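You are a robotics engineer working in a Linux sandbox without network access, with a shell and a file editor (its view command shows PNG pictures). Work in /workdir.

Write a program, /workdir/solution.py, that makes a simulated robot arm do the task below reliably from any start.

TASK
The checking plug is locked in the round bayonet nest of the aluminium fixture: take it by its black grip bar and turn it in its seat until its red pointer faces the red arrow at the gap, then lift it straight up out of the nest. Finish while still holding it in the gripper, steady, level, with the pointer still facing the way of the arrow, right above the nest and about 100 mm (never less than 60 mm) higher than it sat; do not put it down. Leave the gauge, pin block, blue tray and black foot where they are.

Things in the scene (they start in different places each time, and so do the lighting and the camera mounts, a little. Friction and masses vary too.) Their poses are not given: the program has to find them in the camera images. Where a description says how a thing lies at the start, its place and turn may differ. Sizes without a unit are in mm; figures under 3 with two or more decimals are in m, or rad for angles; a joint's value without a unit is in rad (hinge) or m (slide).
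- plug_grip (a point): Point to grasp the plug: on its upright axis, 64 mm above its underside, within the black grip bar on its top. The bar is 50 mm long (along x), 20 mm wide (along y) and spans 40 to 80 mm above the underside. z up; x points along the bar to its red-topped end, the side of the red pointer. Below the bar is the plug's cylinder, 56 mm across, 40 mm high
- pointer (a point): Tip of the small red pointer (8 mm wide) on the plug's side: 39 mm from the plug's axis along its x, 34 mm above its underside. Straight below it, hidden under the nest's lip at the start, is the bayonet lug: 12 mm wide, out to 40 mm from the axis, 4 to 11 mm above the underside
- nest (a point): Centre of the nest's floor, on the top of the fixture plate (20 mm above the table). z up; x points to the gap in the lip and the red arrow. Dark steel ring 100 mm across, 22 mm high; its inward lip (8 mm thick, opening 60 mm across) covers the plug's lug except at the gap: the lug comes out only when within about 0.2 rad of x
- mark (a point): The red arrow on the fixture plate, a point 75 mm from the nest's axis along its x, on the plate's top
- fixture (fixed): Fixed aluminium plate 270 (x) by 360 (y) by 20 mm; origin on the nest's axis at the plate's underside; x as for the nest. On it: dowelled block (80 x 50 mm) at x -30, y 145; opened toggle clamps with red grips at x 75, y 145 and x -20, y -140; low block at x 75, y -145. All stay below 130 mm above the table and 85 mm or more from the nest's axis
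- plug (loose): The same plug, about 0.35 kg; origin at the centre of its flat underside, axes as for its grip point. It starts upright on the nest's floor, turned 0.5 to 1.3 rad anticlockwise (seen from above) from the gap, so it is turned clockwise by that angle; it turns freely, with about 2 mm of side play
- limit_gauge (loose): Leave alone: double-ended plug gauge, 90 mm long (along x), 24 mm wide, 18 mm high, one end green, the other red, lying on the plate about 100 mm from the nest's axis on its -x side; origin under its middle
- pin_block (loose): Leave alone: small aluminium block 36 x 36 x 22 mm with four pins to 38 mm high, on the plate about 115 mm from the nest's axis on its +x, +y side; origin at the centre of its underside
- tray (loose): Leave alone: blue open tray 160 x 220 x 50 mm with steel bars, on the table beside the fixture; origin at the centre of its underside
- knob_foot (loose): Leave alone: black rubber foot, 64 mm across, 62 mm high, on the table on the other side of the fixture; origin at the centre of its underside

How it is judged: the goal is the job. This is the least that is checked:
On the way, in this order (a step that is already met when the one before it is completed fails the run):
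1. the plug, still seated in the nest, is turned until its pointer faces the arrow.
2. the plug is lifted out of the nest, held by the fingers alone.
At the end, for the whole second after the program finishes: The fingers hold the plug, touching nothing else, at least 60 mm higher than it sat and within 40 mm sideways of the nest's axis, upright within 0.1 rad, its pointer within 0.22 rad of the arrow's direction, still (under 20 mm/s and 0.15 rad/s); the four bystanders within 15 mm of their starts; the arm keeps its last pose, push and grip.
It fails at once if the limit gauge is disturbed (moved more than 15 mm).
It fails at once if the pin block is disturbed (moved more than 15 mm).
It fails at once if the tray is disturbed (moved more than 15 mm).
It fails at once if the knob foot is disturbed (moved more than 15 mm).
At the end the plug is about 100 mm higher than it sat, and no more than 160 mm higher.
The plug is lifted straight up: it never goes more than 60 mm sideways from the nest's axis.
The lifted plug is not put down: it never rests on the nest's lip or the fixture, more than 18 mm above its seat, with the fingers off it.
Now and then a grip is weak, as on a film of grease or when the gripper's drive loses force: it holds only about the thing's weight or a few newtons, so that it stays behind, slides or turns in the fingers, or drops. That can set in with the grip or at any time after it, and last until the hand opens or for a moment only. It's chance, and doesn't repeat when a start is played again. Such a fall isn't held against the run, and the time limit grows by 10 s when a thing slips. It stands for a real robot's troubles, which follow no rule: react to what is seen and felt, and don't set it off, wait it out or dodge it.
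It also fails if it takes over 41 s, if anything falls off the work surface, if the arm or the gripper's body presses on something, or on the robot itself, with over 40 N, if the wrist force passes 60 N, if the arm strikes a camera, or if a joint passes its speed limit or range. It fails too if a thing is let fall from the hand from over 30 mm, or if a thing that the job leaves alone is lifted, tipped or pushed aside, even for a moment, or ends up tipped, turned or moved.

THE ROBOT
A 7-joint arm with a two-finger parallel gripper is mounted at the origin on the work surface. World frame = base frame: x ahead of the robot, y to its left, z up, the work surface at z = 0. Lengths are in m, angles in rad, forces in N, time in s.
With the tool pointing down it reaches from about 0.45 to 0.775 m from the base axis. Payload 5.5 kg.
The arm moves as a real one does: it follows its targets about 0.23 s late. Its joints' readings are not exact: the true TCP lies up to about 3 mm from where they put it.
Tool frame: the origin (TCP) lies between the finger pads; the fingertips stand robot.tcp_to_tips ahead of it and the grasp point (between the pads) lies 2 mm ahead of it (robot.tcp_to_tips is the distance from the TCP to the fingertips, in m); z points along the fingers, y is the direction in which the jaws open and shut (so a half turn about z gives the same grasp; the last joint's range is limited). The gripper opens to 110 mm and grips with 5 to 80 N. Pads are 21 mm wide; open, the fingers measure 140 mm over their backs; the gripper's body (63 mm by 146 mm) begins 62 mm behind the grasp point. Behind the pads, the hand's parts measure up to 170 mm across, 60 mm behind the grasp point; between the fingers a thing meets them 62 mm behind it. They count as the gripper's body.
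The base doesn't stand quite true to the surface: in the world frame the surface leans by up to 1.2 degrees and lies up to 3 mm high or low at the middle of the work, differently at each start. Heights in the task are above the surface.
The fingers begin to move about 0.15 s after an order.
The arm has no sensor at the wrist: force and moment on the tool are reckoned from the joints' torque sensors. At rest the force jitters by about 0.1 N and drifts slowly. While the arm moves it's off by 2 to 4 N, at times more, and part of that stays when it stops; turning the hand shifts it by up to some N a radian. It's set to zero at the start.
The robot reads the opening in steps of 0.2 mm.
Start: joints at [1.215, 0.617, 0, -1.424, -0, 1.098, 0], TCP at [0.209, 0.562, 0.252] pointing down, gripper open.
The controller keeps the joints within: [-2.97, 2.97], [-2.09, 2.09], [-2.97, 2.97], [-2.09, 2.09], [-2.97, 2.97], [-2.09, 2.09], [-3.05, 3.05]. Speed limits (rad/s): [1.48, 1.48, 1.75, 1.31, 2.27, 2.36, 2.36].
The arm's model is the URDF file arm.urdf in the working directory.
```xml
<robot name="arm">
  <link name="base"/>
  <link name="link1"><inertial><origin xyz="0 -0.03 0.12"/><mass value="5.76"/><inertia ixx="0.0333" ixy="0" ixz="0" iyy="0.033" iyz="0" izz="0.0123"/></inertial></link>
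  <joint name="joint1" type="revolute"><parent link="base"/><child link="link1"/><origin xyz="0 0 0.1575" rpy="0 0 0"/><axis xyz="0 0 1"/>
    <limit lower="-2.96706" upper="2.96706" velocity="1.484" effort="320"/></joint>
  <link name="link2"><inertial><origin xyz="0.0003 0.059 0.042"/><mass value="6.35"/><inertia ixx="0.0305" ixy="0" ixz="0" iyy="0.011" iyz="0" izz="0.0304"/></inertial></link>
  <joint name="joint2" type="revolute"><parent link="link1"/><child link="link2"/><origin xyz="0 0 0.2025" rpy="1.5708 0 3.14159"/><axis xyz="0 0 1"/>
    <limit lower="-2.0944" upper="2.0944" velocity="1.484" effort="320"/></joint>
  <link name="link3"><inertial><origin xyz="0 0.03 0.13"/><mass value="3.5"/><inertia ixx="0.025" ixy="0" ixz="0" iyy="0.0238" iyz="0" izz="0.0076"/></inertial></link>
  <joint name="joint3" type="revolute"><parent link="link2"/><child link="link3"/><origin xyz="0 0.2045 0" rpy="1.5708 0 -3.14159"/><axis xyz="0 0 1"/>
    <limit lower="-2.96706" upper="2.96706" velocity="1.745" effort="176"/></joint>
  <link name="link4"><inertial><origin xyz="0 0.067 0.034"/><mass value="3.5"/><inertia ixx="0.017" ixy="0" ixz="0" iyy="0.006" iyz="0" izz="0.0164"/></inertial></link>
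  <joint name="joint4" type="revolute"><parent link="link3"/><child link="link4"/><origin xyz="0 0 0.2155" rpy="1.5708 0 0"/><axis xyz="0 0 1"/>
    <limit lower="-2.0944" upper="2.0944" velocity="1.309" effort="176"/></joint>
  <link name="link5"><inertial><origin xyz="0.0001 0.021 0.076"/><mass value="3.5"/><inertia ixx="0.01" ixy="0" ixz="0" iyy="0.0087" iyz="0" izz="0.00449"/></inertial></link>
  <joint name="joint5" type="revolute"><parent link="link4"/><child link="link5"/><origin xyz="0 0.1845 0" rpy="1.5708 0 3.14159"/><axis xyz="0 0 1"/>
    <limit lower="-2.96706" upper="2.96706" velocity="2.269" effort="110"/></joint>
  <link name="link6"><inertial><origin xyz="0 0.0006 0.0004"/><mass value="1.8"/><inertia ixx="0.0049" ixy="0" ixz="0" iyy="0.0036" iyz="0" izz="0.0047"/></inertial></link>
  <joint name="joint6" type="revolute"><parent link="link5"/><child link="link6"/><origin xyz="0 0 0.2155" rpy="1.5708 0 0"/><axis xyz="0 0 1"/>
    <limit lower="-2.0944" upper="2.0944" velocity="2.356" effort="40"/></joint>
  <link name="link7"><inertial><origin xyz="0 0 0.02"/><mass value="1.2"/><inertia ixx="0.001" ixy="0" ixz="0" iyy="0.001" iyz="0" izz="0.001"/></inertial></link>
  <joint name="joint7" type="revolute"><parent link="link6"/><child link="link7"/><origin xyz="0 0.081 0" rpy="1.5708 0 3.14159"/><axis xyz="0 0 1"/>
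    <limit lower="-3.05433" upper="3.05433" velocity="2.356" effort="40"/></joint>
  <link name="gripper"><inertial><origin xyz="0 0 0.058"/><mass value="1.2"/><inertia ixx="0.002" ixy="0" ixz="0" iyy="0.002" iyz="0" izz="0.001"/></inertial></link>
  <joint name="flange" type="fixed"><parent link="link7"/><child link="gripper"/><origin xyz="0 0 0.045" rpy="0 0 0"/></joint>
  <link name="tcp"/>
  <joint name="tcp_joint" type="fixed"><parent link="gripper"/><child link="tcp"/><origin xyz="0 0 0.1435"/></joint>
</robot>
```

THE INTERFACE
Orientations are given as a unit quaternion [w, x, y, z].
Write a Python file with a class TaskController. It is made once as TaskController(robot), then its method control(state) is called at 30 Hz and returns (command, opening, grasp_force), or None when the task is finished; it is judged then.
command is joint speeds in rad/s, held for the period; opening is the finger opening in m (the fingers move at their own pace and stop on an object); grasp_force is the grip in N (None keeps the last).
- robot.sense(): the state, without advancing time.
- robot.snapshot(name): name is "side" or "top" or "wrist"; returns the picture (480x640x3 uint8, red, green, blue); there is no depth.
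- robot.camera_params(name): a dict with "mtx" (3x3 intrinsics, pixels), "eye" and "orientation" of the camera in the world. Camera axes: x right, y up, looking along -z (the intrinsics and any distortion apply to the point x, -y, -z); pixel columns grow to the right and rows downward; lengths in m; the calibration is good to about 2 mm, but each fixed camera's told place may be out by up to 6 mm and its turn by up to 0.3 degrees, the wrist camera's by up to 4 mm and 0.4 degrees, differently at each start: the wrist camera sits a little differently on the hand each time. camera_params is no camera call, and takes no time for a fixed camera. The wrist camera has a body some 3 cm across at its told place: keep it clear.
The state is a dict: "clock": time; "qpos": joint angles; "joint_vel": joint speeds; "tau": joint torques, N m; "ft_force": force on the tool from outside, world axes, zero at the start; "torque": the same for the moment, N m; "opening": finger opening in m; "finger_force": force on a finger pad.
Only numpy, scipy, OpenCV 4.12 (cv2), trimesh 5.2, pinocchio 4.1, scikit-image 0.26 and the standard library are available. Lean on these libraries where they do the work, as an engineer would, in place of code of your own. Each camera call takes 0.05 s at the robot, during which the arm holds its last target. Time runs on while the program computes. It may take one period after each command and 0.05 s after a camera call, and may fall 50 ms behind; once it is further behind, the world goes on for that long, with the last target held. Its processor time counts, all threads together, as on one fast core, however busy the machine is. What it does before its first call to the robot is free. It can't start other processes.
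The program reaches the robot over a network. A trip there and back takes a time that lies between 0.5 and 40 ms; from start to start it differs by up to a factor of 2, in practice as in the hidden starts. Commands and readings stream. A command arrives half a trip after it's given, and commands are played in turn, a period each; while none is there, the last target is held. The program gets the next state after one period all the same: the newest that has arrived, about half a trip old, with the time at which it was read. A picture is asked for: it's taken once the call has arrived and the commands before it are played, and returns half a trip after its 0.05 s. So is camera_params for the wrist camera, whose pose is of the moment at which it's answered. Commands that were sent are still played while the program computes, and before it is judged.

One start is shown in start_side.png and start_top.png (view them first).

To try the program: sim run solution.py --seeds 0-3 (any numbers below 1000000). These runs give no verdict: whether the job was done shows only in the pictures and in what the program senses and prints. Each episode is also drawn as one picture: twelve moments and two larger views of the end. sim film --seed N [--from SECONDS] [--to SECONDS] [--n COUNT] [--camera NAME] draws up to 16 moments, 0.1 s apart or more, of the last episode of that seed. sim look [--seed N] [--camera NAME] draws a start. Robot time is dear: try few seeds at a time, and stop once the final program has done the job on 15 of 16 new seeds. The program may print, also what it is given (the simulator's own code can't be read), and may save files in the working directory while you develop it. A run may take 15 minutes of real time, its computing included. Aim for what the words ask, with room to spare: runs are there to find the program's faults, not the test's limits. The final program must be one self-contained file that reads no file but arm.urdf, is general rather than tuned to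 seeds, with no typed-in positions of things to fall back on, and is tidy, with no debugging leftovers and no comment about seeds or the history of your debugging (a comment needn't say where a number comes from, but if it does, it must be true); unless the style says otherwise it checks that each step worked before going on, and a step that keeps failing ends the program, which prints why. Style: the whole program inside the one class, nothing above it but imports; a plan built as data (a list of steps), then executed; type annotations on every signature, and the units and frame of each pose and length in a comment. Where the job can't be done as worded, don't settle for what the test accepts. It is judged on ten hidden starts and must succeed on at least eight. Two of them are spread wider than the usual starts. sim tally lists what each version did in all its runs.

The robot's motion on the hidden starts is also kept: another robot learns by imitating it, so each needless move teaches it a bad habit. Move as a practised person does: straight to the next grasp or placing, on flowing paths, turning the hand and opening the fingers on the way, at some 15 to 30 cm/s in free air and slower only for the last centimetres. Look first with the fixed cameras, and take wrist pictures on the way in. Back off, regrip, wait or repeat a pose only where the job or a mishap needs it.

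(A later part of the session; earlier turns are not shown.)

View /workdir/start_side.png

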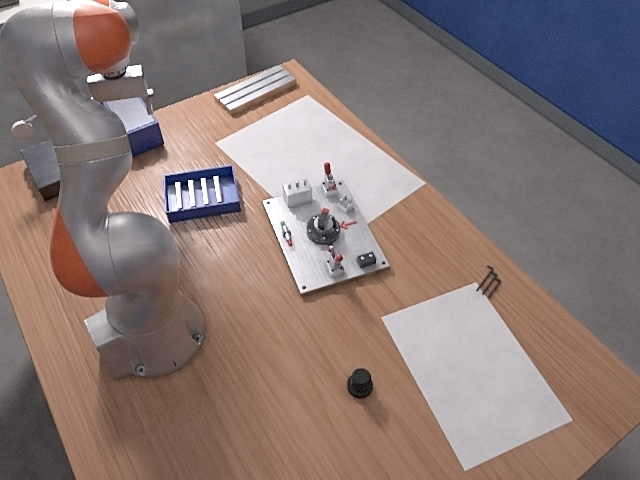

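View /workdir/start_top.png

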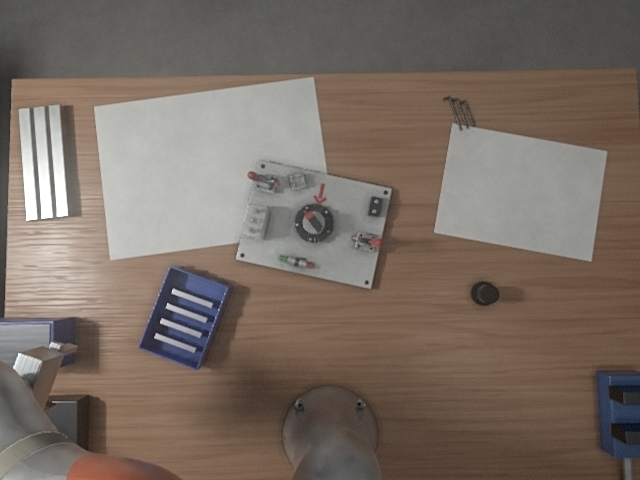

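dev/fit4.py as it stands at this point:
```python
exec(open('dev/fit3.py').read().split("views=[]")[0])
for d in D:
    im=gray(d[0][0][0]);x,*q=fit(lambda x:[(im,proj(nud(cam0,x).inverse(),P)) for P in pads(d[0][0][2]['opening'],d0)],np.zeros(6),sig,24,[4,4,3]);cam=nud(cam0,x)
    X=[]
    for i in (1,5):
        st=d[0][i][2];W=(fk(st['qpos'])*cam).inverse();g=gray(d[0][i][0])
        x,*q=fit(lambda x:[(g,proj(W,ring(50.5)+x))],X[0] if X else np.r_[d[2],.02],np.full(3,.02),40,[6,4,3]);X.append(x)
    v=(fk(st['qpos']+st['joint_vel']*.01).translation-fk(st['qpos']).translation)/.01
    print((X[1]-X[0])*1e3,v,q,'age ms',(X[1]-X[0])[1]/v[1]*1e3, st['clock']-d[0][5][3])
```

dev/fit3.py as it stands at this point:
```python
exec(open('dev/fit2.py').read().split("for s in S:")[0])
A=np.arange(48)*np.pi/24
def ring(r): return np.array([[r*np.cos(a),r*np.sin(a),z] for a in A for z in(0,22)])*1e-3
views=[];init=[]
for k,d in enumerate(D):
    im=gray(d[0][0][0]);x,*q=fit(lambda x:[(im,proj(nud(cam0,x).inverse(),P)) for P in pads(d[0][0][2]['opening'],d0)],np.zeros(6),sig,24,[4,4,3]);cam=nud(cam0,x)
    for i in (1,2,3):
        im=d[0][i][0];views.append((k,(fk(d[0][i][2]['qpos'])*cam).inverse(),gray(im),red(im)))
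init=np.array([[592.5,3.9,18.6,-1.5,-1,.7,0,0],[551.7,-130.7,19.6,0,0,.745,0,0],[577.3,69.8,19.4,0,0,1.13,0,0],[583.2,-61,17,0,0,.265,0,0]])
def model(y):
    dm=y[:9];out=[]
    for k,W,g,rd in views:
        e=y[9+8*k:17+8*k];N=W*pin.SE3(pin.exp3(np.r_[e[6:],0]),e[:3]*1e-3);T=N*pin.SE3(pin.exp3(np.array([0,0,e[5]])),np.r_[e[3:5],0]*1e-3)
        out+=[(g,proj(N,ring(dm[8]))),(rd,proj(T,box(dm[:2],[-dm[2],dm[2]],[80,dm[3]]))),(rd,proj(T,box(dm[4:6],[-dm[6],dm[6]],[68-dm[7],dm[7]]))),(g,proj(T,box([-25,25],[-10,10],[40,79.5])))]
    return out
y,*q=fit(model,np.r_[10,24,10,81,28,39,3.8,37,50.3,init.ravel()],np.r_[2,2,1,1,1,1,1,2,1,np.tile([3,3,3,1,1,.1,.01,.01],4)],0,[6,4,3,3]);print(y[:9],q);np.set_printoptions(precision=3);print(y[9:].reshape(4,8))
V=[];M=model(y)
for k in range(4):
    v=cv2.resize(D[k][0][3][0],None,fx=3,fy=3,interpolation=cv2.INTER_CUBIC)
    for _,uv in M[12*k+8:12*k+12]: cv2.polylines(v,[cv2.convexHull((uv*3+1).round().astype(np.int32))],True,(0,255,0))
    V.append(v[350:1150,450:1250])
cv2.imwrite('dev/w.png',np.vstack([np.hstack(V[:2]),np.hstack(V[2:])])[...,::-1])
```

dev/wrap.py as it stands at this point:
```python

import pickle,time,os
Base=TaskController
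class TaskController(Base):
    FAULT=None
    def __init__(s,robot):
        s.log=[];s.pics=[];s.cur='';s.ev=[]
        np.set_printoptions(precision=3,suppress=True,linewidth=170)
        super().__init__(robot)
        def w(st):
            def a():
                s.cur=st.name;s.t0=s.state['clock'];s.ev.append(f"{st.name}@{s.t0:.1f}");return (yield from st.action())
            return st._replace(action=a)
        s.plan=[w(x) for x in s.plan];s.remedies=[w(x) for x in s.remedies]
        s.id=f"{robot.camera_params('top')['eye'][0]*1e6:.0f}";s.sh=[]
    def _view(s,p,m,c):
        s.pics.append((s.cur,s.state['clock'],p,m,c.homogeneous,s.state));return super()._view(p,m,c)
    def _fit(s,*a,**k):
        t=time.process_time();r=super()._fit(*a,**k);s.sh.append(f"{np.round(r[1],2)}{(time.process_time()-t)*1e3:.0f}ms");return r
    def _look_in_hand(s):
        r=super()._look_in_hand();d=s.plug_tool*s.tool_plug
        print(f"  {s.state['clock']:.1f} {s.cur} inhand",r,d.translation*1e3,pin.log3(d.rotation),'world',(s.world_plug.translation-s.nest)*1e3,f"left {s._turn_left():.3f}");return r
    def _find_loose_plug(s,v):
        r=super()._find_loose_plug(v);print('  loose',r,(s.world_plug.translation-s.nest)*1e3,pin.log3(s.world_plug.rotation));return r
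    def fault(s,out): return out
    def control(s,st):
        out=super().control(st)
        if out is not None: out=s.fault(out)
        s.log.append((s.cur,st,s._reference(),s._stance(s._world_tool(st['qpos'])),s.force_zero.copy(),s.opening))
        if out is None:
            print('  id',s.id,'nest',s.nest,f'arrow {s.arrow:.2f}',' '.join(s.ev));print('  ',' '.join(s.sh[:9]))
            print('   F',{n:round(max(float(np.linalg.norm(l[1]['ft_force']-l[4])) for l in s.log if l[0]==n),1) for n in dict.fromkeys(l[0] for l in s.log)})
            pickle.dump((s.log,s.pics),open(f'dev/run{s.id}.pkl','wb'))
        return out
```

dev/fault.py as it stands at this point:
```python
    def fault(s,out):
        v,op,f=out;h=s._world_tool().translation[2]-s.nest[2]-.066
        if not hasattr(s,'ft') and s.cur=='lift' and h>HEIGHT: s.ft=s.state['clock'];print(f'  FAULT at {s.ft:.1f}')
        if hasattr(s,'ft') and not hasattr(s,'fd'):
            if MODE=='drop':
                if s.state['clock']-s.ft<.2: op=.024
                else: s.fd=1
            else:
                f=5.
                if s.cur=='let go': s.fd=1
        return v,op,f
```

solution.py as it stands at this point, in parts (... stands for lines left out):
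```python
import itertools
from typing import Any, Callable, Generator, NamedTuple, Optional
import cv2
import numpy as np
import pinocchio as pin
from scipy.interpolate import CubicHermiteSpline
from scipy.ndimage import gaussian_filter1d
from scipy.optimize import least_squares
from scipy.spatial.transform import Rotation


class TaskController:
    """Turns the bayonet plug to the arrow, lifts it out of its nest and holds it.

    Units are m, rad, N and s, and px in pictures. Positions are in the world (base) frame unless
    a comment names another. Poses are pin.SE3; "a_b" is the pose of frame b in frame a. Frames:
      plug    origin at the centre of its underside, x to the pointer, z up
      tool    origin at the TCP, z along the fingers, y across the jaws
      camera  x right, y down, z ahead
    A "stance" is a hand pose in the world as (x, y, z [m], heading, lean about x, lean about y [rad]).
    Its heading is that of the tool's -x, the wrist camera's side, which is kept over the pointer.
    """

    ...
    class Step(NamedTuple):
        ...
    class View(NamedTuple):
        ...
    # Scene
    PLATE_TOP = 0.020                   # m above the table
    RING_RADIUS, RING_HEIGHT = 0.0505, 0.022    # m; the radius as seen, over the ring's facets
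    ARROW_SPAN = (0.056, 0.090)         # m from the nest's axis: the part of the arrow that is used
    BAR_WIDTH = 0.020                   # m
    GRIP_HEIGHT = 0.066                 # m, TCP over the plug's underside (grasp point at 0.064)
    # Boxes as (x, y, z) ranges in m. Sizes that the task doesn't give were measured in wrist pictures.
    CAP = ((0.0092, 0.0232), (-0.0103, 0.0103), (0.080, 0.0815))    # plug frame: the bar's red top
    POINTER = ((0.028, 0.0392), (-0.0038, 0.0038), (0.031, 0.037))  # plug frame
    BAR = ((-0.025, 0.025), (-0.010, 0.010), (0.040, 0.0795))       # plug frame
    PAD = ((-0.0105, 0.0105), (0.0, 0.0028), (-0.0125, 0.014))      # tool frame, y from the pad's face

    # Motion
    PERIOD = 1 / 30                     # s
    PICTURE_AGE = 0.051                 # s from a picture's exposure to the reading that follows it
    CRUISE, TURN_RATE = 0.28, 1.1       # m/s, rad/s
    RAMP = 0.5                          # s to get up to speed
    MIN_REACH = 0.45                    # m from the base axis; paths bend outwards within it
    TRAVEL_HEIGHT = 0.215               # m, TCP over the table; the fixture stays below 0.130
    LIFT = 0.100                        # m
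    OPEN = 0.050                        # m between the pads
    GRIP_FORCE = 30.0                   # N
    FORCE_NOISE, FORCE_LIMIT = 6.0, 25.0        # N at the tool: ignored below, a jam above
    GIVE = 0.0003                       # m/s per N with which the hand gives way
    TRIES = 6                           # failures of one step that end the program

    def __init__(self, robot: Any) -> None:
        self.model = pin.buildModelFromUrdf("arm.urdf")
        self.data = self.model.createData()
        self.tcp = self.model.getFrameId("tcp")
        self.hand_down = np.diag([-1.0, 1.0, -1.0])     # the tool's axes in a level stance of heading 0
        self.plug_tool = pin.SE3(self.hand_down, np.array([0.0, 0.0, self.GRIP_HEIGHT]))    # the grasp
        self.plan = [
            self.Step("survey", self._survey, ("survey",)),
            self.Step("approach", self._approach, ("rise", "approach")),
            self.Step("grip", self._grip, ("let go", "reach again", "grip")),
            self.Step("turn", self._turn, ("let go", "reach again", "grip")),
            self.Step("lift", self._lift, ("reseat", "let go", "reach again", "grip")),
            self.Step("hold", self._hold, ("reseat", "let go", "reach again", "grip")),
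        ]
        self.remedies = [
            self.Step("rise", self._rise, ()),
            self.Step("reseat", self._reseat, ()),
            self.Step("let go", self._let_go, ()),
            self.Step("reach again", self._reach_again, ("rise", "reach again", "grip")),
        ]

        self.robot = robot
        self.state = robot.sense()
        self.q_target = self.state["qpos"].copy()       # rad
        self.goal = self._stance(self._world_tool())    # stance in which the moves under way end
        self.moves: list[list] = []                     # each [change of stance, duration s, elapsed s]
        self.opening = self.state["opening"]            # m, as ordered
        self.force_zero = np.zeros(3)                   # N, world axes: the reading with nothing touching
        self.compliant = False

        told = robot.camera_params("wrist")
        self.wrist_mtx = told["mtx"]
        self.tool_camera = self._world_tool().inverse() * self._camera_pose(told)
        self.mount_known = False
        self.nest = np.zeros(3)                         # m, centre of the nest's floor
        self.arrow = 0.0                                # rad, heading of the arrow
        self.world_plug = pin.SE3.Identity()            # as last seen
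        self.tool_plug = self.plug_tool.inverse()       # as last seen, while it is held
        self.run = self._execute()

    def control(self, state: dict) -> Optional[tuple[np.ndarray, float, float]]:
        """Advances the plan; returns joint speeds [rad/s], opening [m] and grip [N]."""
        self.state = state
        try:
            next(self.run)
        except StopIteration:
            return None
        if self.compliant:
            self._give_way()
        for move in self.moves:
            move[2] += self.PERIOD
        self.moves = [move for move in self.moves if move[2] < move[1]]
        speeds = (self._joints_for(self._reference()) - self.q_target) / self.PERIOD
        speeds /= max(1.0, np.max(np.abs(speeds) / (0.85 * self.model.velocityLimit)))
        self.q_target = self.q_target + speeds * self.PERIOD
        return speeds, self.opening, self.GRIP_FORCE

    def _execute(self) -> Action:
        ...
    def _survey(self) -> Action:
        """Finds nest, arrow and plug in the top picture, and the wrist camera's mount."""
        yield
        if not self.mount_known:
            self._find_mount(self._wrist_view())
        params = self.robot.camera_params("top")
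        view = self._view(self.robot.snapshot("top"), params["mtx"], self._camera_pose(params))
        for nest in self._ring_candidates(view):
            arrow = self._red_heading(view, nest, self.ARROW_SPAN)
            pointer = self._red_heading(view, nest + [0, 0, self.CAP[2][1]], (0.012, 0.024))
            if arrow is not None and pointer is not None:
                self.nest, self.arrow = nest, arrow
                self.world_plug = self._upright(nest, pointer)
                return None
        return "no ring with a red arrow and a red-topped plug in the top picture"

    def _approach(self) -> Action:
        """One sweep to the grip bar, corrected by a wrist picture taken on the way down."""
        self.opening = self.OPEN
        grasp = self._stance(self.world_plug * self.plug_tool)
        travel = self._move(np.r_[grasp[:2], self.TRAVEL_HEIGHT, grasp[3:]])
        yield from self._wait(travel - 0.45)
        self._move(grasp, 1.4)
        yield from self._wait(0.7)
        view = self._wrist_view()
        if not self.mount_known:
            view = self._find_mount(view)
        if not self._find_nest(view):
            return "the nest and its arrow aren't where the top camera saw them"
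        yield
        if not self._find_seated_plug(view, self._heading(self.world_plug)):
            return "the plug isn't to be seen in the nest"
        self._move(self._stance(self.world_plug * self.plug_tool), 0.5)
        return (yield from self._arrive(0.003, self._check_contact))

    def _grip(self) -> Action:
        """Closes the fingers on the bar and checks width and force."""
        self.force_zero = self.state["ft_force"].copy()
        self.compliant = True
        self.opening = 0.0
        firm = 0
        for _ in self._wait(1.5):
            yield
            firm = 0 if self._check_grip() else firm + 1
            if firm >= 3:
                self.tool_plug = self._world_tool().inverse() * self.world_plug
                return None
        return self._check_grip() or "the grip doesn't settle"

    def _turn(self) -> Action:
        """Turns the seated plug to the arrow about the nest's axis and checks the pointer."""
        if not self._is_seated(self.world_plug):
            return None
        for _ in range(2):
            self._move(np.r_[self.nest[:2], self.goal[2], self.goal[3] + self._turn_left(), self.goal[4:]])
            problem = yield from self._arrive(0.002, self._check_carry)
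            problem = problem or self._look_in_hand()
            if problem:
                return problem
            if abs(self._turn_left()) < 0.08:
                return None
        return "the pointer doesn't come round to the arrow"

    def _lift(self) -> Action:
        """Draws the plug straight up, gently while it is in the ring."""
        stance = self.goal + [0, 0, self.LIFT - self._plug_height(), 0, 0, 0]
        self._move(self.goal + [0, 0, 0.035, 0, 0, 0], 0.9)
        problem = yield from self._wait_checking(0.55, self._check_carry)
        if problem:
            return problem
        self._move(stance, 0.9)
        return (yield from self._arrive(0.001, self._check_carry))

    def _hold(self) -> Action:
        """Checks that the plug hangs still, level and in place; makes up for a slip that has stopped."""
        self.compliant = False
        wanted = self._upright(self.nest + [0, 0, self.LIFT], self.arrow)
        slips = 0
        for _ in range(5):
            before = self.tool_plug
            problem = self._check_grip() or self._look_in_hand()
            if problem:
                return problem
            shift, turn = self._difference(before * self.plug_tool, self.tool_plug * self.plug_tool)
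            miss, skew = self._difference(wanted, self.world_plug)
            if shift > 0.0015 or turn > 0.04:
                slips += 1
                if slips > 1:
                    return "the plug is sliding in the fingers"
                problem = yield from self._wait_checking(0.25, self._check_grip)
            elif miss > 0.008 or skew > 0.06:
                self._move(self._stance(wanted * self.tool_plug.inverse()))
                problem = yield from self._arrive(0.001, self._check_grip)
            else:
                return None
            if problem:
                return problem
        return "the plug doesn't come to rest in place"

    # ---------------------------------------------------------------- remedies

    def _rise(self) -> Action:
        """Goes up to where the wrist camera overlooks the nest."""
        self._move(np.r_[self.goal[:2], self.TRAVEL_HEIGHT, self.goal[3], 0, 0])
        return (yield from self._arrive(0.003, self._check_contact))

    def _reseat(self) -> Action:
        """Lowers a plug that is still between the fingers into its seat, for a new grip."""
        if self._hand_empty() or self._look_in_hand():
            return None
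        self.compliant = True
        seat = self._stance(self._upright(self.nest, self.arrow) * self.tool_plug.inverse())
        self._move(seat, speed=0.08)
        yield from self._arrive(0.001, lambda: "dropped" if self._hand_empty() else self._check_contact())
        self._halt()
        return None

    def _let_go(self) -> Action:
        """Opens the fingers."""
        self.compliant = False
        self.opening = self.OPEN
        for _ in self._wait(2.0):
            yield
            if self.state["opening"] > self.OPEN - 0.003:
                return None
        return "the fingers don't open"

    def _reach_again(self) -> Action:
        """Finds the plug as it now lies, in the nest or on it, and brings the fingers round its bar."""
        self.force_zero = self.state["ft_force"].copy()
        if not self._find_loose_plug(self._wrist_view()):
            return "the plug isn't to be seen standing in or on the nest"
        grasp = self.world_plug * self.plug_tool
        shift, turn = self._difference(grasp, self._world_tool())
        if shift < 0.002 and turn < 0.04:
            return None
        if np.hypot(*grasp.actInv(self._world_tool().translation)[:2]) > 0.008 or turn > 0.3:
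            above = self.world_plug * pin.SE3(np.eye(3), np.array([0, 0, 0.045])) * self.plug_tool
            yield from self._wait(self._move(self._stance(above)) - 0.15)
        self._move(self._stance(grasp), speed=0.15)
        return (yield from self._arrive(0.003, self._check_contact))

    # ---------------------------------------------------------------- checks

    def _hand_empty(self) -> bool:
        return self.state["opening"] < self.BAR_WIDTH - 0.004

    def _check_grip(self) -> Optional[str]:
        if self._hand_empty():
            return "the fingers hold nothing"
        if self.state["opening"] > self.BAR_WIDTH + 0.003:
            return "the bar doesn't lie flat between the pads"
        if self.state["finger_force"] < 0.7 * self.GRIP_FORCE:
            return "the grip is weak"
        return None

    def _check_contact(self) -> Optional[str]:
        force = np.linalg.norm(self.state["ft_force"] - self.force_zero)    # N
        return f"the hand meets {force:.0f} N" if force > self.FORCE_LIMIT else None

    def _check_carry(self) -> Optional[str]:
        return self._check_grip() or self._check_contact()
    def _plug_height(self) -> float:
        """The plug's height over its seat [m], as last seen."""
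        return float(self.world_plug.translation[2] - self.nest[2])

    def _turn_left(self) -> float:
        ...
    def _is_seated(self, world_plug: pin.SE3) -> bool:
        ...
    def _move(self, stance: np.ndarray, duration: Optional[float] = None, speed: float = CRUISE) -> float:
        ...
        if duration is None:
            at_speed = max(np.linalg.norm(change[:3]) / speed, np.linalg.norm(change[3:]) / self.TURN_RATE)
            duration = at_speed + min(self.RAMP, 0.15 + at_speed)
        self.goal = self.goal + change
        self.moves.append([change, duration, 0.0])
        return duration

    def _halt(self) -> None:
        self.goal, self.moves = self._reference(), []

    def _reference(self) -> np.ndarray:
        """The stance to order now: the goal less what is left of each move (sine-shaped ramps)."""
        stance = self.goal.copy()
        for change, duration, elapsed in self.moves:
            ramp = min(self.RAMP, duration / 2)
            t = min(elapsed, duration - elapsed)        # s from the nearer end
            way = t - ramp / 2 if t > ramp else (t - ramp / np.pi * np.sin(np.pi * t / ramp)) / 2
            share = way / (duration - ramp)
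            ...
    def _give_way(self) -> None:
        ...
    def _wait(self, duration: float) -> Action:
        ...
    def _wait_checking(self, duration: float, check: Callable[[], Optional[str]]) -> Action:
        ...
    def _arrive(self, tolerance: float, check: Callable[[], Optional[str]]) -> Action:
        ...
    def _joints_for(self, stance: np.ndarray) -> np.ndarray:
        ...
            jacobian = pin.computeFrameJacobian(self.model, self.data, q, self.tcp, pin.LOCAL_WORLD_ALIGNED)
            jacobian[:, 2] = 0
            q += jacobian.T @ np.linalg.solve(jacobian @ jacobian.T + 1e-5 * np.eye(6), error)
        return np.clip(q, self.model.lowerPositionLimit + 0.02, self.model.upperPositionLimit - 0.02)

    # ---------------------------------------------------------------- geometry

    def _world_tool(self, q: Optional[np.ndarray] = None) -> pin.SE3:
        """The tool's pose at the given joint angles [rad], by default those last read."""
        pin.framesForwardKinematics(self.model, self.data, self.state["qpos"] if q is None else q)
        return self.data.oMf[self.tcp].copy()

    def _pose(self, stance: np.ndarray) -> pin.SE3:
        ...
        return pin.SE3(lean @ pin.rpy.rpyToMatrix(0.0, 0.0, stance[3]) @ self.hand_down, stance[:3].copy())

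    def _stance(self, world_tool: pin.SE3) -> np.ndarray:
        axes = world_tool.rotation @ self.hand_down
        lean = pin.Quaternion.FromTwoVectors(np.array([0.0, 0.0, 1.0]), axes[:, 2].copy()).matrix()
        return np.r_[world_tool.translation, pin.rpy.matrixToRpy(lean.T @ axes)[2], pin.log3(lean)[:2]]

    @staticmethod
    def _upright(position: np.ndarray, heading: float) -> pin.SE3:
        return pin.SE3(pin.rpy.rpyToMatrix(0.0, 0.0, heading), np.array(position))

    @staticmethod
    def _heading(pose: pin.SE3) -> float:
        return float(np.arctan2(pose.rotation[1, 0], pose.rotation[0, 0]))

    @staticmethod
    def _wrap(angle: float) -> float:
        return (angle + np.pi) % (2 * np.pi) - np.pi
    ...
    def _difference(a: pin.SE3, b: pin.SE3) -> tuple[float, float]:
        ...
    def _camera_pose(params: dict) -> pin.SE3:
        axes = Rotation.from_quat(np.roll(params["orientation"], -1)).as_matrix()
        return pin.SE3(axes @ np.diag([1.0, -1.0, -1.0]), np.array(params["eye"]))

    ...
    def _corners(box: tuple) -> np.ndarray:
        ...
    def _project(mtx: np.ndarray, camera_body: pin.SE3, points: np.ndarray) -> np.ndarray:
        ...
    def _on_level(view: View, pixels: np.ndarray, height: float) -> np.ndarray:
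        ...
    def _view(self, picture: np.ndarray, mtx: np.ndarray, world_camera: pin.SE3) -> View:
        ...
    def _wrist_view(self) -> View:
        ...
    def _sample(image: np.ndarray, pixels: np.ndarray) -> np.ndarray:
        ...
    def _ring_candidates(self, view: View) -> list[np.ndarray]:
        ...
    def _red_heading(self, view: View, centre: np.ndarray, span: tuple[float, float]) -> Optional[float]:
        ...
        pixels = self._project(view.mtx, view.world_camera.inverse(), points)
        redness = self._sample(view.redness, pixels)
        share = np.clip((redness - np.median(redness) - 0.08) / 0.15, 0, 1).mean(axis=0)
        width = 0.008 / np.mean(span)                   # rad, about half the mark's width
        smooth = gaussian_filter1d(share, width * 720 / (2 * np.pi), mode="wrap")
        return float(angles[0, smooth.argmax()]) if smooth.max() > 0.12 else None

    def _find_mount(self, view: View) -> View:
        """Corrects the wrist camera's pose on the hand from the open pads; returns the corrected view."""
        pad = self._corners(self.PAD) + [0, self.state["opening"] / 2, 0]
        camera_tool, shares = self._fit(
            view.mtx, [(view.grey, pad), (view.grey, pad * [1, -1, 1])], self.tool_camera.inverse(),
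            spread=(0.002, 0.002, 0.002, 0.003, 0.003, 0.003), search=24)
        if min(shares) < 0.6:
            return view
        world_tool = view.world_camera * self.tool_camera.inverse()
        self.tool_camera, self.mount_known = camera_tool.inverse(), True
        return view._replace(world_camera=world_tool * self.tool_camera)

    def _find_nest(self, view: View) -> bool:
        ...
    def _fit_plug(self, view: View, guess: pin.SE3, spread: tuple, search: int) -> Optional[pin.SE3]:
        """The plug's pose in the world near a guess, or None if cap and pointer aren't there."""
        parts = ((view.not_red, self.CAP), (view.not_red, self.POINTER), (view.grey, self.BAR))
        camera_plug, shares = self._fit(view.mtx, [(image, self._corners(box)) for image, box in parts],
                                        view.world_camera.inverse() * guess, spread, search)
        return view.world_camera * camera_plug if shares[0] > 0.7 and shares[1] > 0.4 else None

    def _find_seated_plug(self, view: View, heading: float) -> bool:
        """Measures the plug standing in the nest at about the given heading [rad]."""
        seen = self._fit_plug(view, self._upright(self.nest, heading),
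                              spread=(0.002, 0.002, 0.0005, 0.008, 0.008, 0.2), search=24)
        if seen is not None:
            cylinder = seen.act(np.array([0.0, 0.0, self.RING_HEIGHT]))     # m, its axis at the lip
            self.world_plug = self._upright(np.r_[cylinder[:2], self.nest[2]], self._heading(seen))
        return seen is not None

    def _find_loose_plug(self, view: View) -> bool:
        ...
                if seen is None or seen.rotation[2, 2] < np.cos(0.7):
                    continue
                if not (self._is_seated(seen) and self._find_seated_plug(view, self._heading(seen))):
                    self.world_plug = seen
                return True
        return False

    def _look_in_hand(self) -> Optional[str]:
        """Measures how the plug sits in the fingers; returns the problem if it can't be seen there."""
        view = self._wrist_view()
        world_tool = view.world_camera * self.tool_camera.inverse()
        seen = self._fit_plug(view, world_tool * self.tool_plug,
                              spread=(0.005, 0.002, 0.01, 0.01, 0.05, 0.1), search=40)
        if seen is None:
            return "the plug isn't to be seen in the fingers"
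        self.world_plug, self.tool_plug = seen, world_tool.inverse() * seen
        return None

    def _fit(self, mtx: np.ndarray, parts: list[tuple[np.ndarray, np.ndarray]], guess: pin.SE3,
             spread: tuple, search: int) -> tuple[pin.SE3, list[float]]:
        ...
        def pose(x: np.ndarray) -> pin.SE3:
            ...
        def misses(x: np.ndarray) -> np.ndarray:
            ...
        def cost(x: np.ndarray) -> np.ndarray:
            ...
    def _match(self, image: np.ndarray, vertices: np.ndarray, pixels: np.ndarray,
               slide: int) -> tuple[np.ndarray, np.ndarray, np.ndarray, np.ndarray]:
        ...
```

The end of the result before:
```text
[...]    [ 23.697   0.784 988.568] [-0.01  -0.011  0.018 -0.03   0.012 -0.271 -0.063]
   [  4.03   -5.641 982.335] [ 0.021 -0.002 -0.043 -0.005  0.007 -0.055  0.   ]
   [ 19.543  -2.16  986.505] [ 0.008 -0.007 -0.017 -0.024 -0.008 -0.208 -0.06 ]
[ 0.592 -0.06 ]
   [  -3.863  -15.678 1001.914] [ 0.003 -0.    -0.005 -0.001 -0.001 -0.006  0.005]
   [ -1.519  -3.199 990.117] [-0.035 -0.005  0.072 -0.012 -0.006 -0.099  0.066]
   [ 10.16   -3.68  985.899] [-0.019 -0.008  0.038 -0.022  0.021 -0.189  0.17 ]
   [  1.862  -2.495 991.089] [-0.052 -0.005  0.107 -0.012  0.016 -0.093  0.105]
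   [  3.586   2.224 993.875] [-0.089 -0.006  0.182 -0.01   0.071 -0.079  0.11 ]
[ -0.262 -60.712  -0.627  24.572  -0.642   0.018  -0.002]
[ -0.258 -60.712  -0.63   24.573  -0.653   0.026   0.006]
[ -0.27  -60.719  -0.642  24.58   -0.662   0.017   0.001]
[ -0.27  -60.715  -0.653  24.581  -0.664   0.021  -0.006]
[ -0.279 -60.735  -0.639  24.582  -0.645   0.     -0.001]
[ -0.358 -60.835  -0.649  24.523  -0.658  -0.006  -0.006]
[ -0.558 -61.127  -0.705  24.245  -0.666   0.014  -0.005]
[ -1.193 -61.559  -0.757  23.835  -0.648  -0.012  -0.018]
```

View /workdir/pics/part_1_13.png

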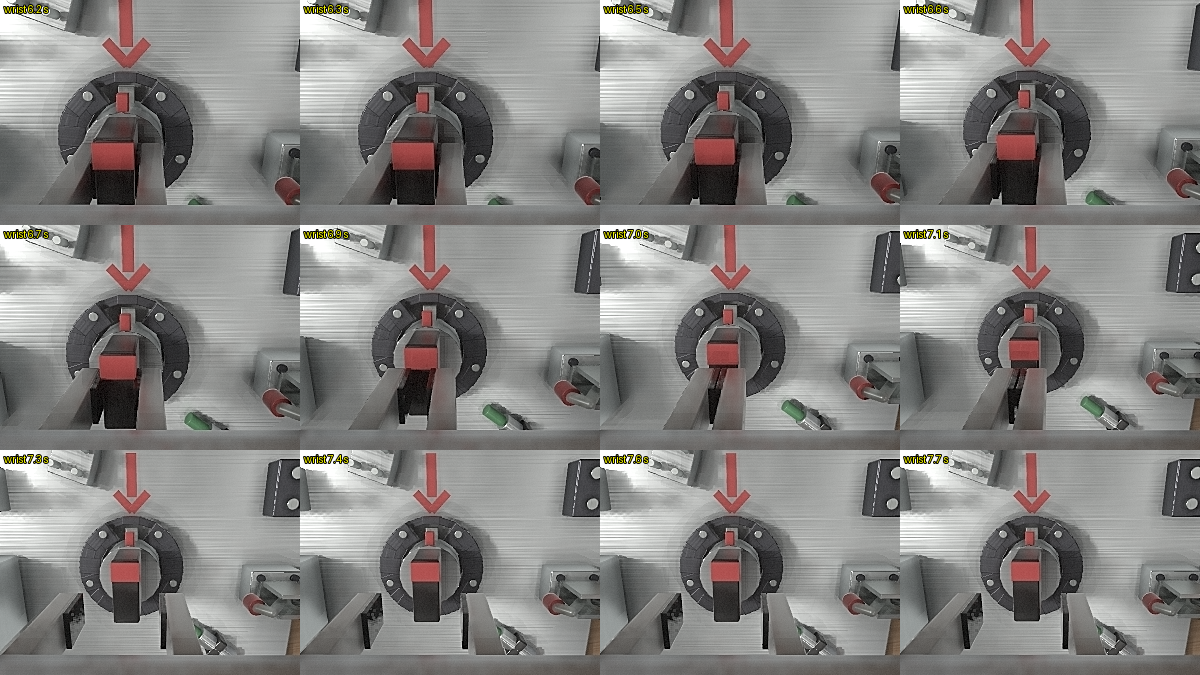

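```bash
cd /workdir; python3 - <<'E'
s=open('dev/fit3.py').read()
s=s.replace("def model(y):","""init[:,6:]=[[.0076,-.02],[.0129,0],[.001,.0164],[.0154,-.0038]]
def model(y):""").replace("[3,3,3,1,1,.1,.01,.01]","[3,3,3,1,1,.1,.0002,.0002]").replace("np.r_[2,2,1,1,1,1,1,2,1,","np.r_[2,2,1,.5,1,1,1,1,.2,")
exec(s)
E
```

```text
[ 9.09 23.37 10.37 81.05 27.71 39.09  3.79 37.06 50.59] [np.float64(0.54), np.float64(0.69)]
[[ 592.214    3.737   17.158   -0.303    0.342    0.687    0.008   -0.02 ]
 [ 551.418 -130.736   18.419    1.428    0.825    0.748    0.013    0.   ]
 [ 576.452   69.141   16.709   -0.028    0.05     1.126    0.001    0.016]
 [ 582.966  -60.835   15.955    0.596    1.05     0.251    0.015   -0.004]]
```

```bash
cd /workdir; python3 - <<'E'
s=open('solution.py').read()
def rep(a,b):
    global s
    assert s.count(a)==1,a
    s=s.replace(a,b)
def between(a,b,new):
    global s
    i=s.index(a);j=s.index(b,i);s=s[:i]+new+s[j:]
rep("""    Units are m, rad, N and s, and px in pictures. Positions are in the world (base) frame unless
    a comment names another. Poses are pin.SE3; "a_b" is the pose of frame b in frame a. Frames:
""","""    Units are m, rad, N and s, and px in pictures. Positions are in the world frame unless a
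    comment names another. Poses are pin.SE3; "a_b" is the pose of frame b in frame a. Frames:
      world   the base frame, levelled: tipped by the base's slight lean so that z is straight up
""")
rep("CAP = ((0.0092, 0.0232), (-0.0103, 0.0103), (0.080, 0.0815))    #","CAP = ((0.0091, 0.0234), (-0.0104, 0.0104), (0.080, 0.081))     #")
rep("POINTER = ((0.028, 0.0392), (-0.0038, 0.0038), (0.031, 0.037))  #","POINTER = ((0.0277, 0.039), (-0.0038, 0.0038), (0.031, 0.037))  #")
rep("    GRIP_FORCE = 30.0                   # N\n","    GRIP, HARD_GRIP = 30.0, 70.0        # N: as a rule, and when the grip is felt to weaken\n    LIGHT_GRIP = 10.0                   # N: the plug slides in the fingers before a knock does harm\n")
rep("    MIN_REACH = 0.45 ","    MID_REACH = 0.6                     # m from the base axis, half way through the arm's range\n    MIN_REACH = 0.45 ")
rep("""        self.q_target = self.state""","""        self.world_base = self._level_base()
        self.model.jointPlacements[1] = self.world_base * self.model.jointPlacements[1]
        self.q_target = self.state""")
rep("        self.force_zero = np.zeros(3) ","        self.grip = self.GRIP                           # N, as ordered\n        self.force_zero = np.zeros(3) ")
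rep("        self.tool_plug = self.plug_tool.inverse() ","        self.world_seat = pin.SE3.Identity()            # the plug as seen in its seat, turned to the arrow\n        self.tool_plug = self.plug_tool.inverse() ")
rep("return speeds, self.opening, self.GRIP_FORCE","return speeds, self.opening, self.grip")
rep("""        self.opening = 0.0
        firm""","""        self.opening, self.grip = 0.0, self.GRIP
        firm""")
rep("""            if abs(self._turn_left()) < 0.08:
""","""            if abs(self._turn_left()) < 0.08:
                self.world_seat = self.world_plug
""")
rep("""        self._move(stance, 0.9)
        return (yield from self._arrive(0.001, self._check_carry))""","""        self._move(stance, 0.9)
        return (yield from self._arrive(0.001, self._keep_hold))""")
between("    def _hold(","    # ---------------------------------------------------------------- remedies",'''    def _hold(self) -> Action:
        """Checks that the plug hangs still, level and in place; makes up for a slip that has stopped."""
        self.compliant = False
        wanted = self._upright(self.world_seat.translation + [0, 0, self.LIFT], self.arrow)
        for look in range(5):
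            before = self.tool_plug
            if problem := self._look_in_hand():
                return problem
            slip, swing = self._difference(before * self.plug_tool, self.tool_plug * self.plug_tool)
            miss, skew = self._difference(wanted, self.world_plug)
            sliding = slip > 0.0015 or swing > 0.04
            if sliding and look > 0:
                return "the plug is sliding in the fingers"
            if miss > 0.008 or skew > 0.06:
                self._move(self._stance(wanted * self.tool_plug.inverse()), speed=0.08)
                problem = yield from self._arrive(0.001, self._keep_hold)
            elif sliding or (look == 0 and self._grip_weak()):
                problem = yield from self._wait_checking(0.25, self._keep_hold)
            else:
                return self._keep_hold()
            if problem:
                return problem
        return "the plug doesn't come to rest in place"

''')
between("    def _reseat(","    def _let_go(",'''    def _reseat(self) -> Action:
        """Lowers a plug that is still between the fingers into the nest, for a new grip."""
        self.compliant = True
        # Each stage: the plug's height over its seat [m], the grip [N] and the speed [m/s].
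        for height, grip, speed in ((self.RING_HEIGHT + 0.005, self.grip, 0.12), (0.003, self.LIGHT_GRIP, 0.04)):
            if self._hand_empty():
                break
            self._look_in_hand()
            if self._plug_height() > height:
                self.grip = grip
                lowered = self._upright(np.array([0, 0, height]), 0.0) * self.world_seat
                self._move(self._stance(lowered * self.tool_plug.inverse()), speed=speed)
                yield from self._arrive(0.001, lambda: "dropped" if self._hand_empty() else self._check_contact())
                self._halt()
        return None

''')
rep("""        if not self._find_loose_plug(self._wrist_view()):
            return "the plug isn't to be seen standing in or on the nest"
""","""        last = None
        for _ in range(4):
            seen = self._find_loose_plug(self._wrist_view())
            if seen is not None and (self._is_seated(seen) or
                                     last is not None and self._difference(last, seen)[0] < 0.003):
                break
            last = seen
            yield from self._wait(0.25)     # a plug that has just fallen may still be rocking
        else:
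            return "the plug isn't to be seen standing in or on the nest"
        self.world_plug = seen
""")
between("    def _check_grip(","    def _check_contact(",'''    def _grip_weak(self) -> bool:
        return self.state["finger_force"] < 0.7 * self.GRIP

    def _check_grip(self) -> Optional[str]:
        if self._hand_empty():
            return "the fingers hold nothing"
        if self.state["opening"] > self.BAR_WIDTH + 0.003:
            return "the bar doesn't lie flat between the pads"
        return "the grip is weak" if self._grip_weak() else None

    def _keep_hold(self) -> Optional[str]:
        """The check for a plug in the air, where a weak grip is tightened and not given up."""
        if self._grip_weak():
            self.grip = self.HARD_GRIP
        return "the fingers hold nothing" if self._hand_empty() else self._check_contact()

''')
rep("self.world_plug.translation[2] - self.nest[2])","self.world_plug.translation[2] - self.world_seat.translation[2])")
rep("""    def _halt(self) -> None:
        self.goal, self.moves = self._reference(), []
""","""    def _halt(self) -> None:
        \"\"\"Ends all moves; on a contact, also takes back the lead that the orders have over the arm.\"\"\"
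        self.goal, self.moves = self._reference(), []
        if self._check_contact():
            self._move(self._stance(self._world_tool()), 0.1)
""")
rep("""    def _world_tool(self, q""",'''    def _level_base(self) -> pin.SE3:
        """The base's pose in the world, from the torques that carry the resting arm's weight."""
        torques = []                                    # N m, for "up" along each of the base's axes
        for axis in np.eye(3):
            self.model.gravity.linear = -9.81 * axis
            torques.append(pin.computeGeneralizedGravity(self.model, self.data, self.state["qpos"]).copy())
        up = np.linalg.lstsq(np.transpose(torques), self.state["tau"], rcond=None)[0]
        if np.hypot(*up[:2]) > 0.03:                    # rad: more than the base can lean
            return pin.SE3.Identity()
        tip = pin.Quaternion.FromTwoVectors(up, np.array([0.0, 0.0, 1.0])).matrix()
        pivot = np.array([self.MID_REACH, 0.0, 0.0])    # m: the table keeps its height here
        return pin.SE3(tip, pivot - tip @ pivot)

    def _world_tool(self, q''')
rep("""    @staticmethod
    def _camera_pose(params: dict) -> pin.SE3:""","""    def _camera_pose(self, params: dict) -> pin.SE3:""")
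rep("return pin.SE3(axes @ np.diag([1.0","return self.world_base * pin.SE3(axes @ np.diag([1.0")
rep("""        if not self._find_seated_plug(view, self._heading(self.world_plug)):
            return "the plug isn't to be seen in the nest"
""","""        seen = self._find_seated_plug(view)
        if seen is None:
            return "the plug isn't to be seen in the nest"
        self.world_plug = self.world_seat = seen
""")
between("    def _find_seated_plug(","    def _look_in_hand(",'''    def _find_seated_plug(self, view: View) -> Optional[pin.SE3]:
        """The pose of the plug if it stands in the nest."""
        heading = self._pointer_heading(view, self.nest)
        if heading is None:
            return None
        seen = self._fit_plug(view, self._upright(self.nest, heading),
                              spread=(0.002, 0.002, 0.0005, 0.003, 0.003, 0.2), search=24)
        if seen is None or not self._is_seated(seen):
            return None
        return self._upright(np.r_[seen.translation[:2], self.nest[2]], self._heading(seen))

    def _find_loose_plug(self, view: View) -> Optional[pin.SE3]:
        """The pose of the plug in the nest, or else standing or leaning on the ring."""
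        if (seen := self._find_seated_plug(view)) is not None:
            return seen
        cap_area = np.ptp(self.CAP[0]) * np.ptp(self.CAP[1])                # m^2
        cap_centre = self._corners(self.CAP).mean(axis=0)                   # m, plug frame
        contours, _ = cv2.findContours((view.redness > 0.27).astype(np.uint8), cv2.RETR_EXTERNAL,
                                       cv2.CHAIN_APPROX_SIMPLE)
        for contour in contours:
            rectangle = cv2.minAreaRect(contour)
            depth = view.mtx[0, 0] * np.sqrt(cap_area / (cv2.contourArea(contour) + 1))     # m, were it the cap
            centre = view.world_camera.act(depth * np.linalg.solve(view.mtx, np.r_[rectangle[0], 1.0]))
            if np.linalg.norm(centre - self.nest - [0, 0, cap_centre[2]]) > 0.07:
                continue
            corners = self._on_level(view, cv2.boxPoints(rectangle), centre[2])
            side = min(corners[1] - corners[0], corners[2] - corners[1], key=np.linalg.norm)
            heading = self.arrow + self._wrap(2 * (np.arctan2(side[1], side[0]) - self.arrow)) / 2
            guess = self._upright(centre, heading) * self._upright(-cap_centre, 0.0)
            seen = self._fit_plug(view, guess, spread=(0.03, 0.03, 0.02, 0.3, 0.3, 0.2), search=50)
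            if seen is not None:
                offset = seen.translation - self.nest                       # m
                if np.hypot(*offset[:2]) < 0.04 and -0.005 < offset[2] < 0.035 and seen.rotation[2, 2] > 0.8:
                    return seen
        return None

''')
rep("self._red_heading(view, nest + [0, 0, self.CAP[2][1]], (0.012, 0.024))","self._pointer_heading(view, nest)")
rep("""    def _find_mount(""",'''    def _pointer_heading(self, view: View, nest: np.ndarray) -> Optional[float]:
        """Rough heading [rad] of the plug seated in a nest [m], from its red top."""
        return self._red_heading(view, nest + [0, 0, self.CAP[2][1]], (0.012, 0.023))

    def _find_mount(''')
open('solution.py','w').write(s)
s=open('dev/wrap.py').read()
rep("print('  loose',r,(s.world_plug.translation-s.nest)*1e3,pin.log3(s.world_plug.rotation));","print('  loose',r is not None and ((r.translation-s.nest)*1e3,pin.log3(r.rotation)));")
rep("        if out is None:\n","        if out is None or len(s.log)%15==0 and np.linalg.norm(st['ft_force'])>20:\n")
open('dev/wrap.py','w').write(s)
s=open('dev/fault.py').read()
rep("if s.cur=='let go': s.fd=1","if s.state['opening']>.03: s.fd=1")
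open('dev/fault.py','w').write(s)
E
cat > dev/mk.sh <<'E'
cat solution.py dev/wrap.py dev/fault.py > $1; echo "MODE='$2';HEIGHT=$3" >> $1
E
sh dev/mk.sh f1.py weak 0.001; sh dev/mk.sh f2.py drop 0.06; sh dev/mk.sh f3.py drop 0.002
(sim run f1.py --seeds 11; sim run f2.py --seeds 13-15;  sim run f3.py --seeds 16) | grep -v drawn
```

```text
seed 11: ran (12.11 s)
  peaks (forces smoothed over 0.04 s; joint_speed as a share of its limit): {'wrist_N': 9.68, 'joint_speed': 0.43}
  printed:
      6.2 turn inhand None [-0.629  0.589  0.7  ] [-0.001 -0.     0.002] world [-0.181  0.739  0.844] left -0.014
      FAULT at 6.5
    6.6 s, lift: the grip is weak
      6.7 reseat inhand None [-0.534  0.417  0.826] [-0.002 -0.001  0.005] world [-0.52   0.54   4.789] left -0.005
      6.7 reseat inhand None [-0.562  0.488  0.77 ] [-0.002 -0.     0.004] world [-0.536  0.724  8.123] left -0.004
      loose (array([-0.705,  1.287,  0.   ]), array([ 0.   ,  0.   , -0.316]))
      9.0 turn inhand None [0.736 0.626 0.825] [-0.    -0.006  0.001] world [0.43  1.442 1.065] left -0.014
      10.8 hold inhand None [0.495 0.755 0.568] [ 0.001 -0.005  0.002] world [ 0.701  0.562 99.818] left -0.002
    Done: holding the plug 99 mm over its seat.
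      id 386633 nest [ 0.521 -0.087  0.015] arrow -0.33 survey@0.0 approach@0.1 grip@4.5 turn@4.8 lift@6.2 reseat@6.6 let go@7.7 reach again@8.0 grip@8.3 turn@8.7 lift@9.0 hold@10.7
       [1.   0.97]31ms [0.93]31ms [1.   1.   0.76]35ms [0.99 1.   0.11]36ms [1.   1.   0.12]48ms [1.  1.  0.1]47ms [1.   0.97 0.21]43ms [1.   0.91 0.14]43ms [1.   1.   0.14]52ms
       F {'survey': 0.0, 'approach': 4.1, 'grip': 7.2, 'turn': 8.6, 'lift': 9.2, 'reseat': 8.0, 'let go': 4.1, 'reach again': 0.7, 'hold': 7.0}
1 run
seed 13: ran (18.74 s, 0.06 s of it while the program computed)
  peaks (forces smoothed over 0.04 s; joint_speed as a share of its limit): {'wrist_N': 6.43, 'joint_speed': 0.39}
  printed:
      6.1 turn inhand None [-0.475  0.479 -0.481] [ 0.    -0.009 -0.   ] world [-0.217  0.527 -0.28 ] left -0.014
      FAULT at 7.2
    7.7 s, lift: the fingers hold nothing
      loose False
      loose False
      loose False
      loose False
    9.4 s, reach again: the plug isn't to be seen standing in or on the nest
      loose False
      loose False
      loose False
      loose False
    11.4 s, reach again: the plug isn't to be seen standing in or on the nest
      loose False
      loose False
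      loose False
      loose False
    12.9 s, reach again: the plug isn't to be seen standing in or on the nest
      loose False
      loose False
      loose False
      loose False
    14.4 s, reach again: the plug isn't to be seen standing in or on the nest
      loose False
      loose False
      loose False
      loose False
    15.9 s, reach again: the plug isn't to be seen standing in or on the nest
      loose False
      loose False
      loose False
      loose False
    17.4 s, reach again: the plug isn't to be seen standing in or on the nest
    Giving up: 'reach again' keeps failing (the plug isn't to be seen standing in or on the nest).
      id 438059 nest [ 0.61  -0.045  0.018] arrow -0.17 survey@0.0 approach@0.1 grip@4.5 turn@4.9 lift@6.1 reseat@7.7 let go@7.7 reach again@8.1 rise@9.4 reach again@10.0 rise@11.4 reach again@11.5 rise@12.9 reach again@13.1 rise@14.4 reach again@14.6 rise@15.9 reach again@16.1
       [1.   0.97]28ms [0.71]36ms [1.   1.   0.76]32ms [1.   1.   0.24]44ms
       F {'survey': 0.0, 'approach': 5.4, 'grip': 4.6, 'turn': 6.6, 'lift': 8.6, 'let go': 2.7, 'reach again': 1.1, 'rise': 2.0}
seed 14: ran (19.61 s)
  peaks (forces smoothed over 0.04 s; joint_speed as a share of its limit): {'wrist_N': 4.0, 'joint_speed': 0.46}
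  printed:
      6.7 turn inhand None [-1.058  0.73  -0.762] [ 0.004  0.001 -0.002] world [-1.064  0.428 -0.669] left -0.014
      FAULT at 7.9
    8.3 s, lift: the fingers hold nothing
      loose False
      loose False
      loose False
      loose False
    10.1 s, reach again: the plug isn't to be seen standing in or on the nest
      loose False
      loose False
      loose False
      loose False
    12.1 s, reach again: the plug isn't to be seen standing in or on the nest
      loose False
      loose False
      loose False
      loose False
    13.7 s, reach again: the plug isn't to be seen standing in or on the nest
      loose False
      loose False
      loose False
      loose False
    15.2 s, reach again: the plug isn't to be seen standing in or on the nest
      loose False
      loose False
      loose False
      loose False
    16.7 s, reach again: the plug isn't to be seen standing in or on the nest
      loose False
      loose False
      loose False
      loose False
    18.3 s, reach again: the plug isn't to be seen standing in or on the nest
    Giving up: 'reach again' keeps failing (the plug isn't to be seen standing in or on the nest).
      id 409119 nest [ 0.513 -0.139  0.02 ] arrow 0.24 survey@0.0 approach@0.1 grip@4.6 turn@5.0 lift@6.7 reseat@8.3 let go@8.3 reach again@8.8 rise@10.1 reach again@10.7 rise@12.1 reach again@12.3 rise@13.7 reach again@13.8 rise@15.2 reach again@15.4 rise@16.7 reach again@16.9
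       [0.99 0.94]28ms [0.74]35ms [1.   1.   0.41]32ms [1.   0.84 0.22]40ms
       F {'survey': 0.0, 'approach': 4.6, 'grip': 3.6, 'turn': 4.1, 'lift': 7.7, 'let go': 2.7, 'reach again': 1.0, 'rise': 2.5}
seed 15: ran (18.75 s, 0.11 s of it while the program computed)
  peaks (forces smoothed over 0.04 s; joint_speed as a share of its limit): {'wrist_N': 7.26, 'joint_speed': 0.45}
  printed:
      5.8 turn inhand None [-0.373  0.361 -0.149] [ 0.001  0.004 -0.   ] world [-0.062  0.463 -0.009] left -0.013
      FAULT at 7.0
    7.4 s, lift: the fingers hold nothing
      loose False
      loose False
      loose False
      loose False
    9.2 s, reach again: the plug isn't to be seen standing in or on the nest
      loose False
      loose False
      loose False
      loose False
    11.3 s, reach again: the plug isn't to be seen standing in or on the nest
      loose False
      loose False
      loose False
      loose False
    12.8 s, reach again: the plug isn't to be seen standing in or on the nest
      loose False
      loose False
      loose False
      loose False
    14.3 s, reach again: the plug isn't to be seen standing in or on the nest
      loose False
      loose False
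      loose False
      loose False
    15.9 s, reach again: the plug isn't to be seen standing in or on the nest
      loose False
      loose False
      loose False
      loose False
    17.4 s, reach again: the plug isn't to be seen standing in or on the nest
    Giving up: 'reach again' keeps failing (the plug isn't to be seen standing in or on the nest).
      id 392321 nest [0.523 0.127 0.016] arrow -0.33 survey@0.0 approach@0.1 grip@3.9 turn@4.3 lift@5.8 reseat@7.4 let go@7.4 reach again@7.8 rise@9.2 reach again@9.9 rise@11.3 reach again@11.4 rise@12.8 reach again@13.0 rise@14.3 reach again@14.5 rise@15.9 reach again@16.1
       [0.65 0.83]32ms [0.86]32ms [1.   1.   0.56]43ms [1.   1.   0.18]52ms
       F {'survey': 0.0, 'approach': 4.3, 'grip': 4.9, 'turn': 7.8, 'lift': 7.3, 'let go': 3.3, 'reach again': 1.1, 'rise': 2.0}
3 run
seed 16: ran (18.11 s)
  peaks (forces smoothed over 0.04 s; joint_speed as a share of its limit): {'wrist_N': 22.71, 'joint_speed': 0.46}
  printed:
      6.8 turn inhand None [-0.883  0.619 -1.728] [ 0.001 -0.001  0.004] world [-0.634  0.696 -1.626] left -0.019
      FAULT at 7.2
      8.6 hold inhand None [  0.48    0.368 -29.279] [ 0.001 -0.    -0.019] world [ 0.446  0.272 69.885] left 0.020
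      9.8 hold inhand None [  0.597   2.219 -29.611] [ 0.011 -0.003 -0.066] world [-0.379  2.54  97.278] left 0.047
    9.8 s, hold: the plug is sliding in the fingers
      9.9 reseat inhand None [  0.59    2.511 -29.531] [ 0.015 -0.002 -0.067] world [-0.424  2.828 97.706] left 0.048
      11.3 reseat inhand None [  0.618   2.589 -29.702] [ 0.016 -0.003 -0.068] world [-0.675  0.806 25.733] left -0.018
      id 404034 nest [ 0.543 -0.12   0.023] arrow -0.11 survey@0.0 approach@0.1 grip@4.6 turn@5.0 lift@6.8 hold@8.6 reseat@9.8 let go@12.0
       [0.78 0.84]47ms [0.83]40ms [0.98 0.95 0.42]43ms [1.   0.91 0.18]60ms [1.   1.   0.28]56ms [0.9  1.   0.51]40ms [0.95 0.96 0.53]48ms [0.98 1.   0.5 ]44ms
       F {'survey': 0.1, 'approach': 4.0, 'grip': 4.9, 'turn': 5.9, 'lift': 8.7, 'hold': 8.9, 'reseat': 24.0, 'let go': 26.2}
      loose (array([-2.369, -1.769,  9.816]), array([-0.306,  0.216,  0.064]))
      loose (array([-1.738, -0.256,  0.   ]), array([0.   , 0.   , 0.101]))
      15.0 turn inhand None [-0.624  0.516 -1.341] [ 0.001  0.002 -0.006] world [-0.523  0.533 -1.186] left -0.006
      16.8 hold inhand None [-0.557  1.119 -1.324] [ 0.006  0.002 -0.017] world [-0.515  1.137 97.936] left 0.017
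    Done: holding the plug 99 mm over its seat.
      id 404034 nest [ 0.543 -0.12   0.023] arrow -0.11 survey@0.0 approach@0.1 grip@4.6 turn@5.0 lift@6.8 hold@8.6 reseat@9.8 let go@12.0 reach again@12.4 grip@13.8 turn@14.1 lift@15.0 hold@16.7
       [0.78 0.84]47ms [0.83]40ms [0.98 0.95 0.42]43ms [1.   0.91 0.18]60ms [1.   1.   0.28]56ms [0.9  1.   0.51]40ms [0.95 0.96 0.53]48ms [0.98 1.   0.5 ]44ms [1.   0.96 0.72]40ms
       F {'survey': 0.1, 'approach': 4.0, 'grip': 4.9, 'turn': 6.5, 'lift': 8.7, 'hold': 8.9, 'reseat': 24.0, 'let go': 26.2, 'reach again': 4.1}
1 run
```

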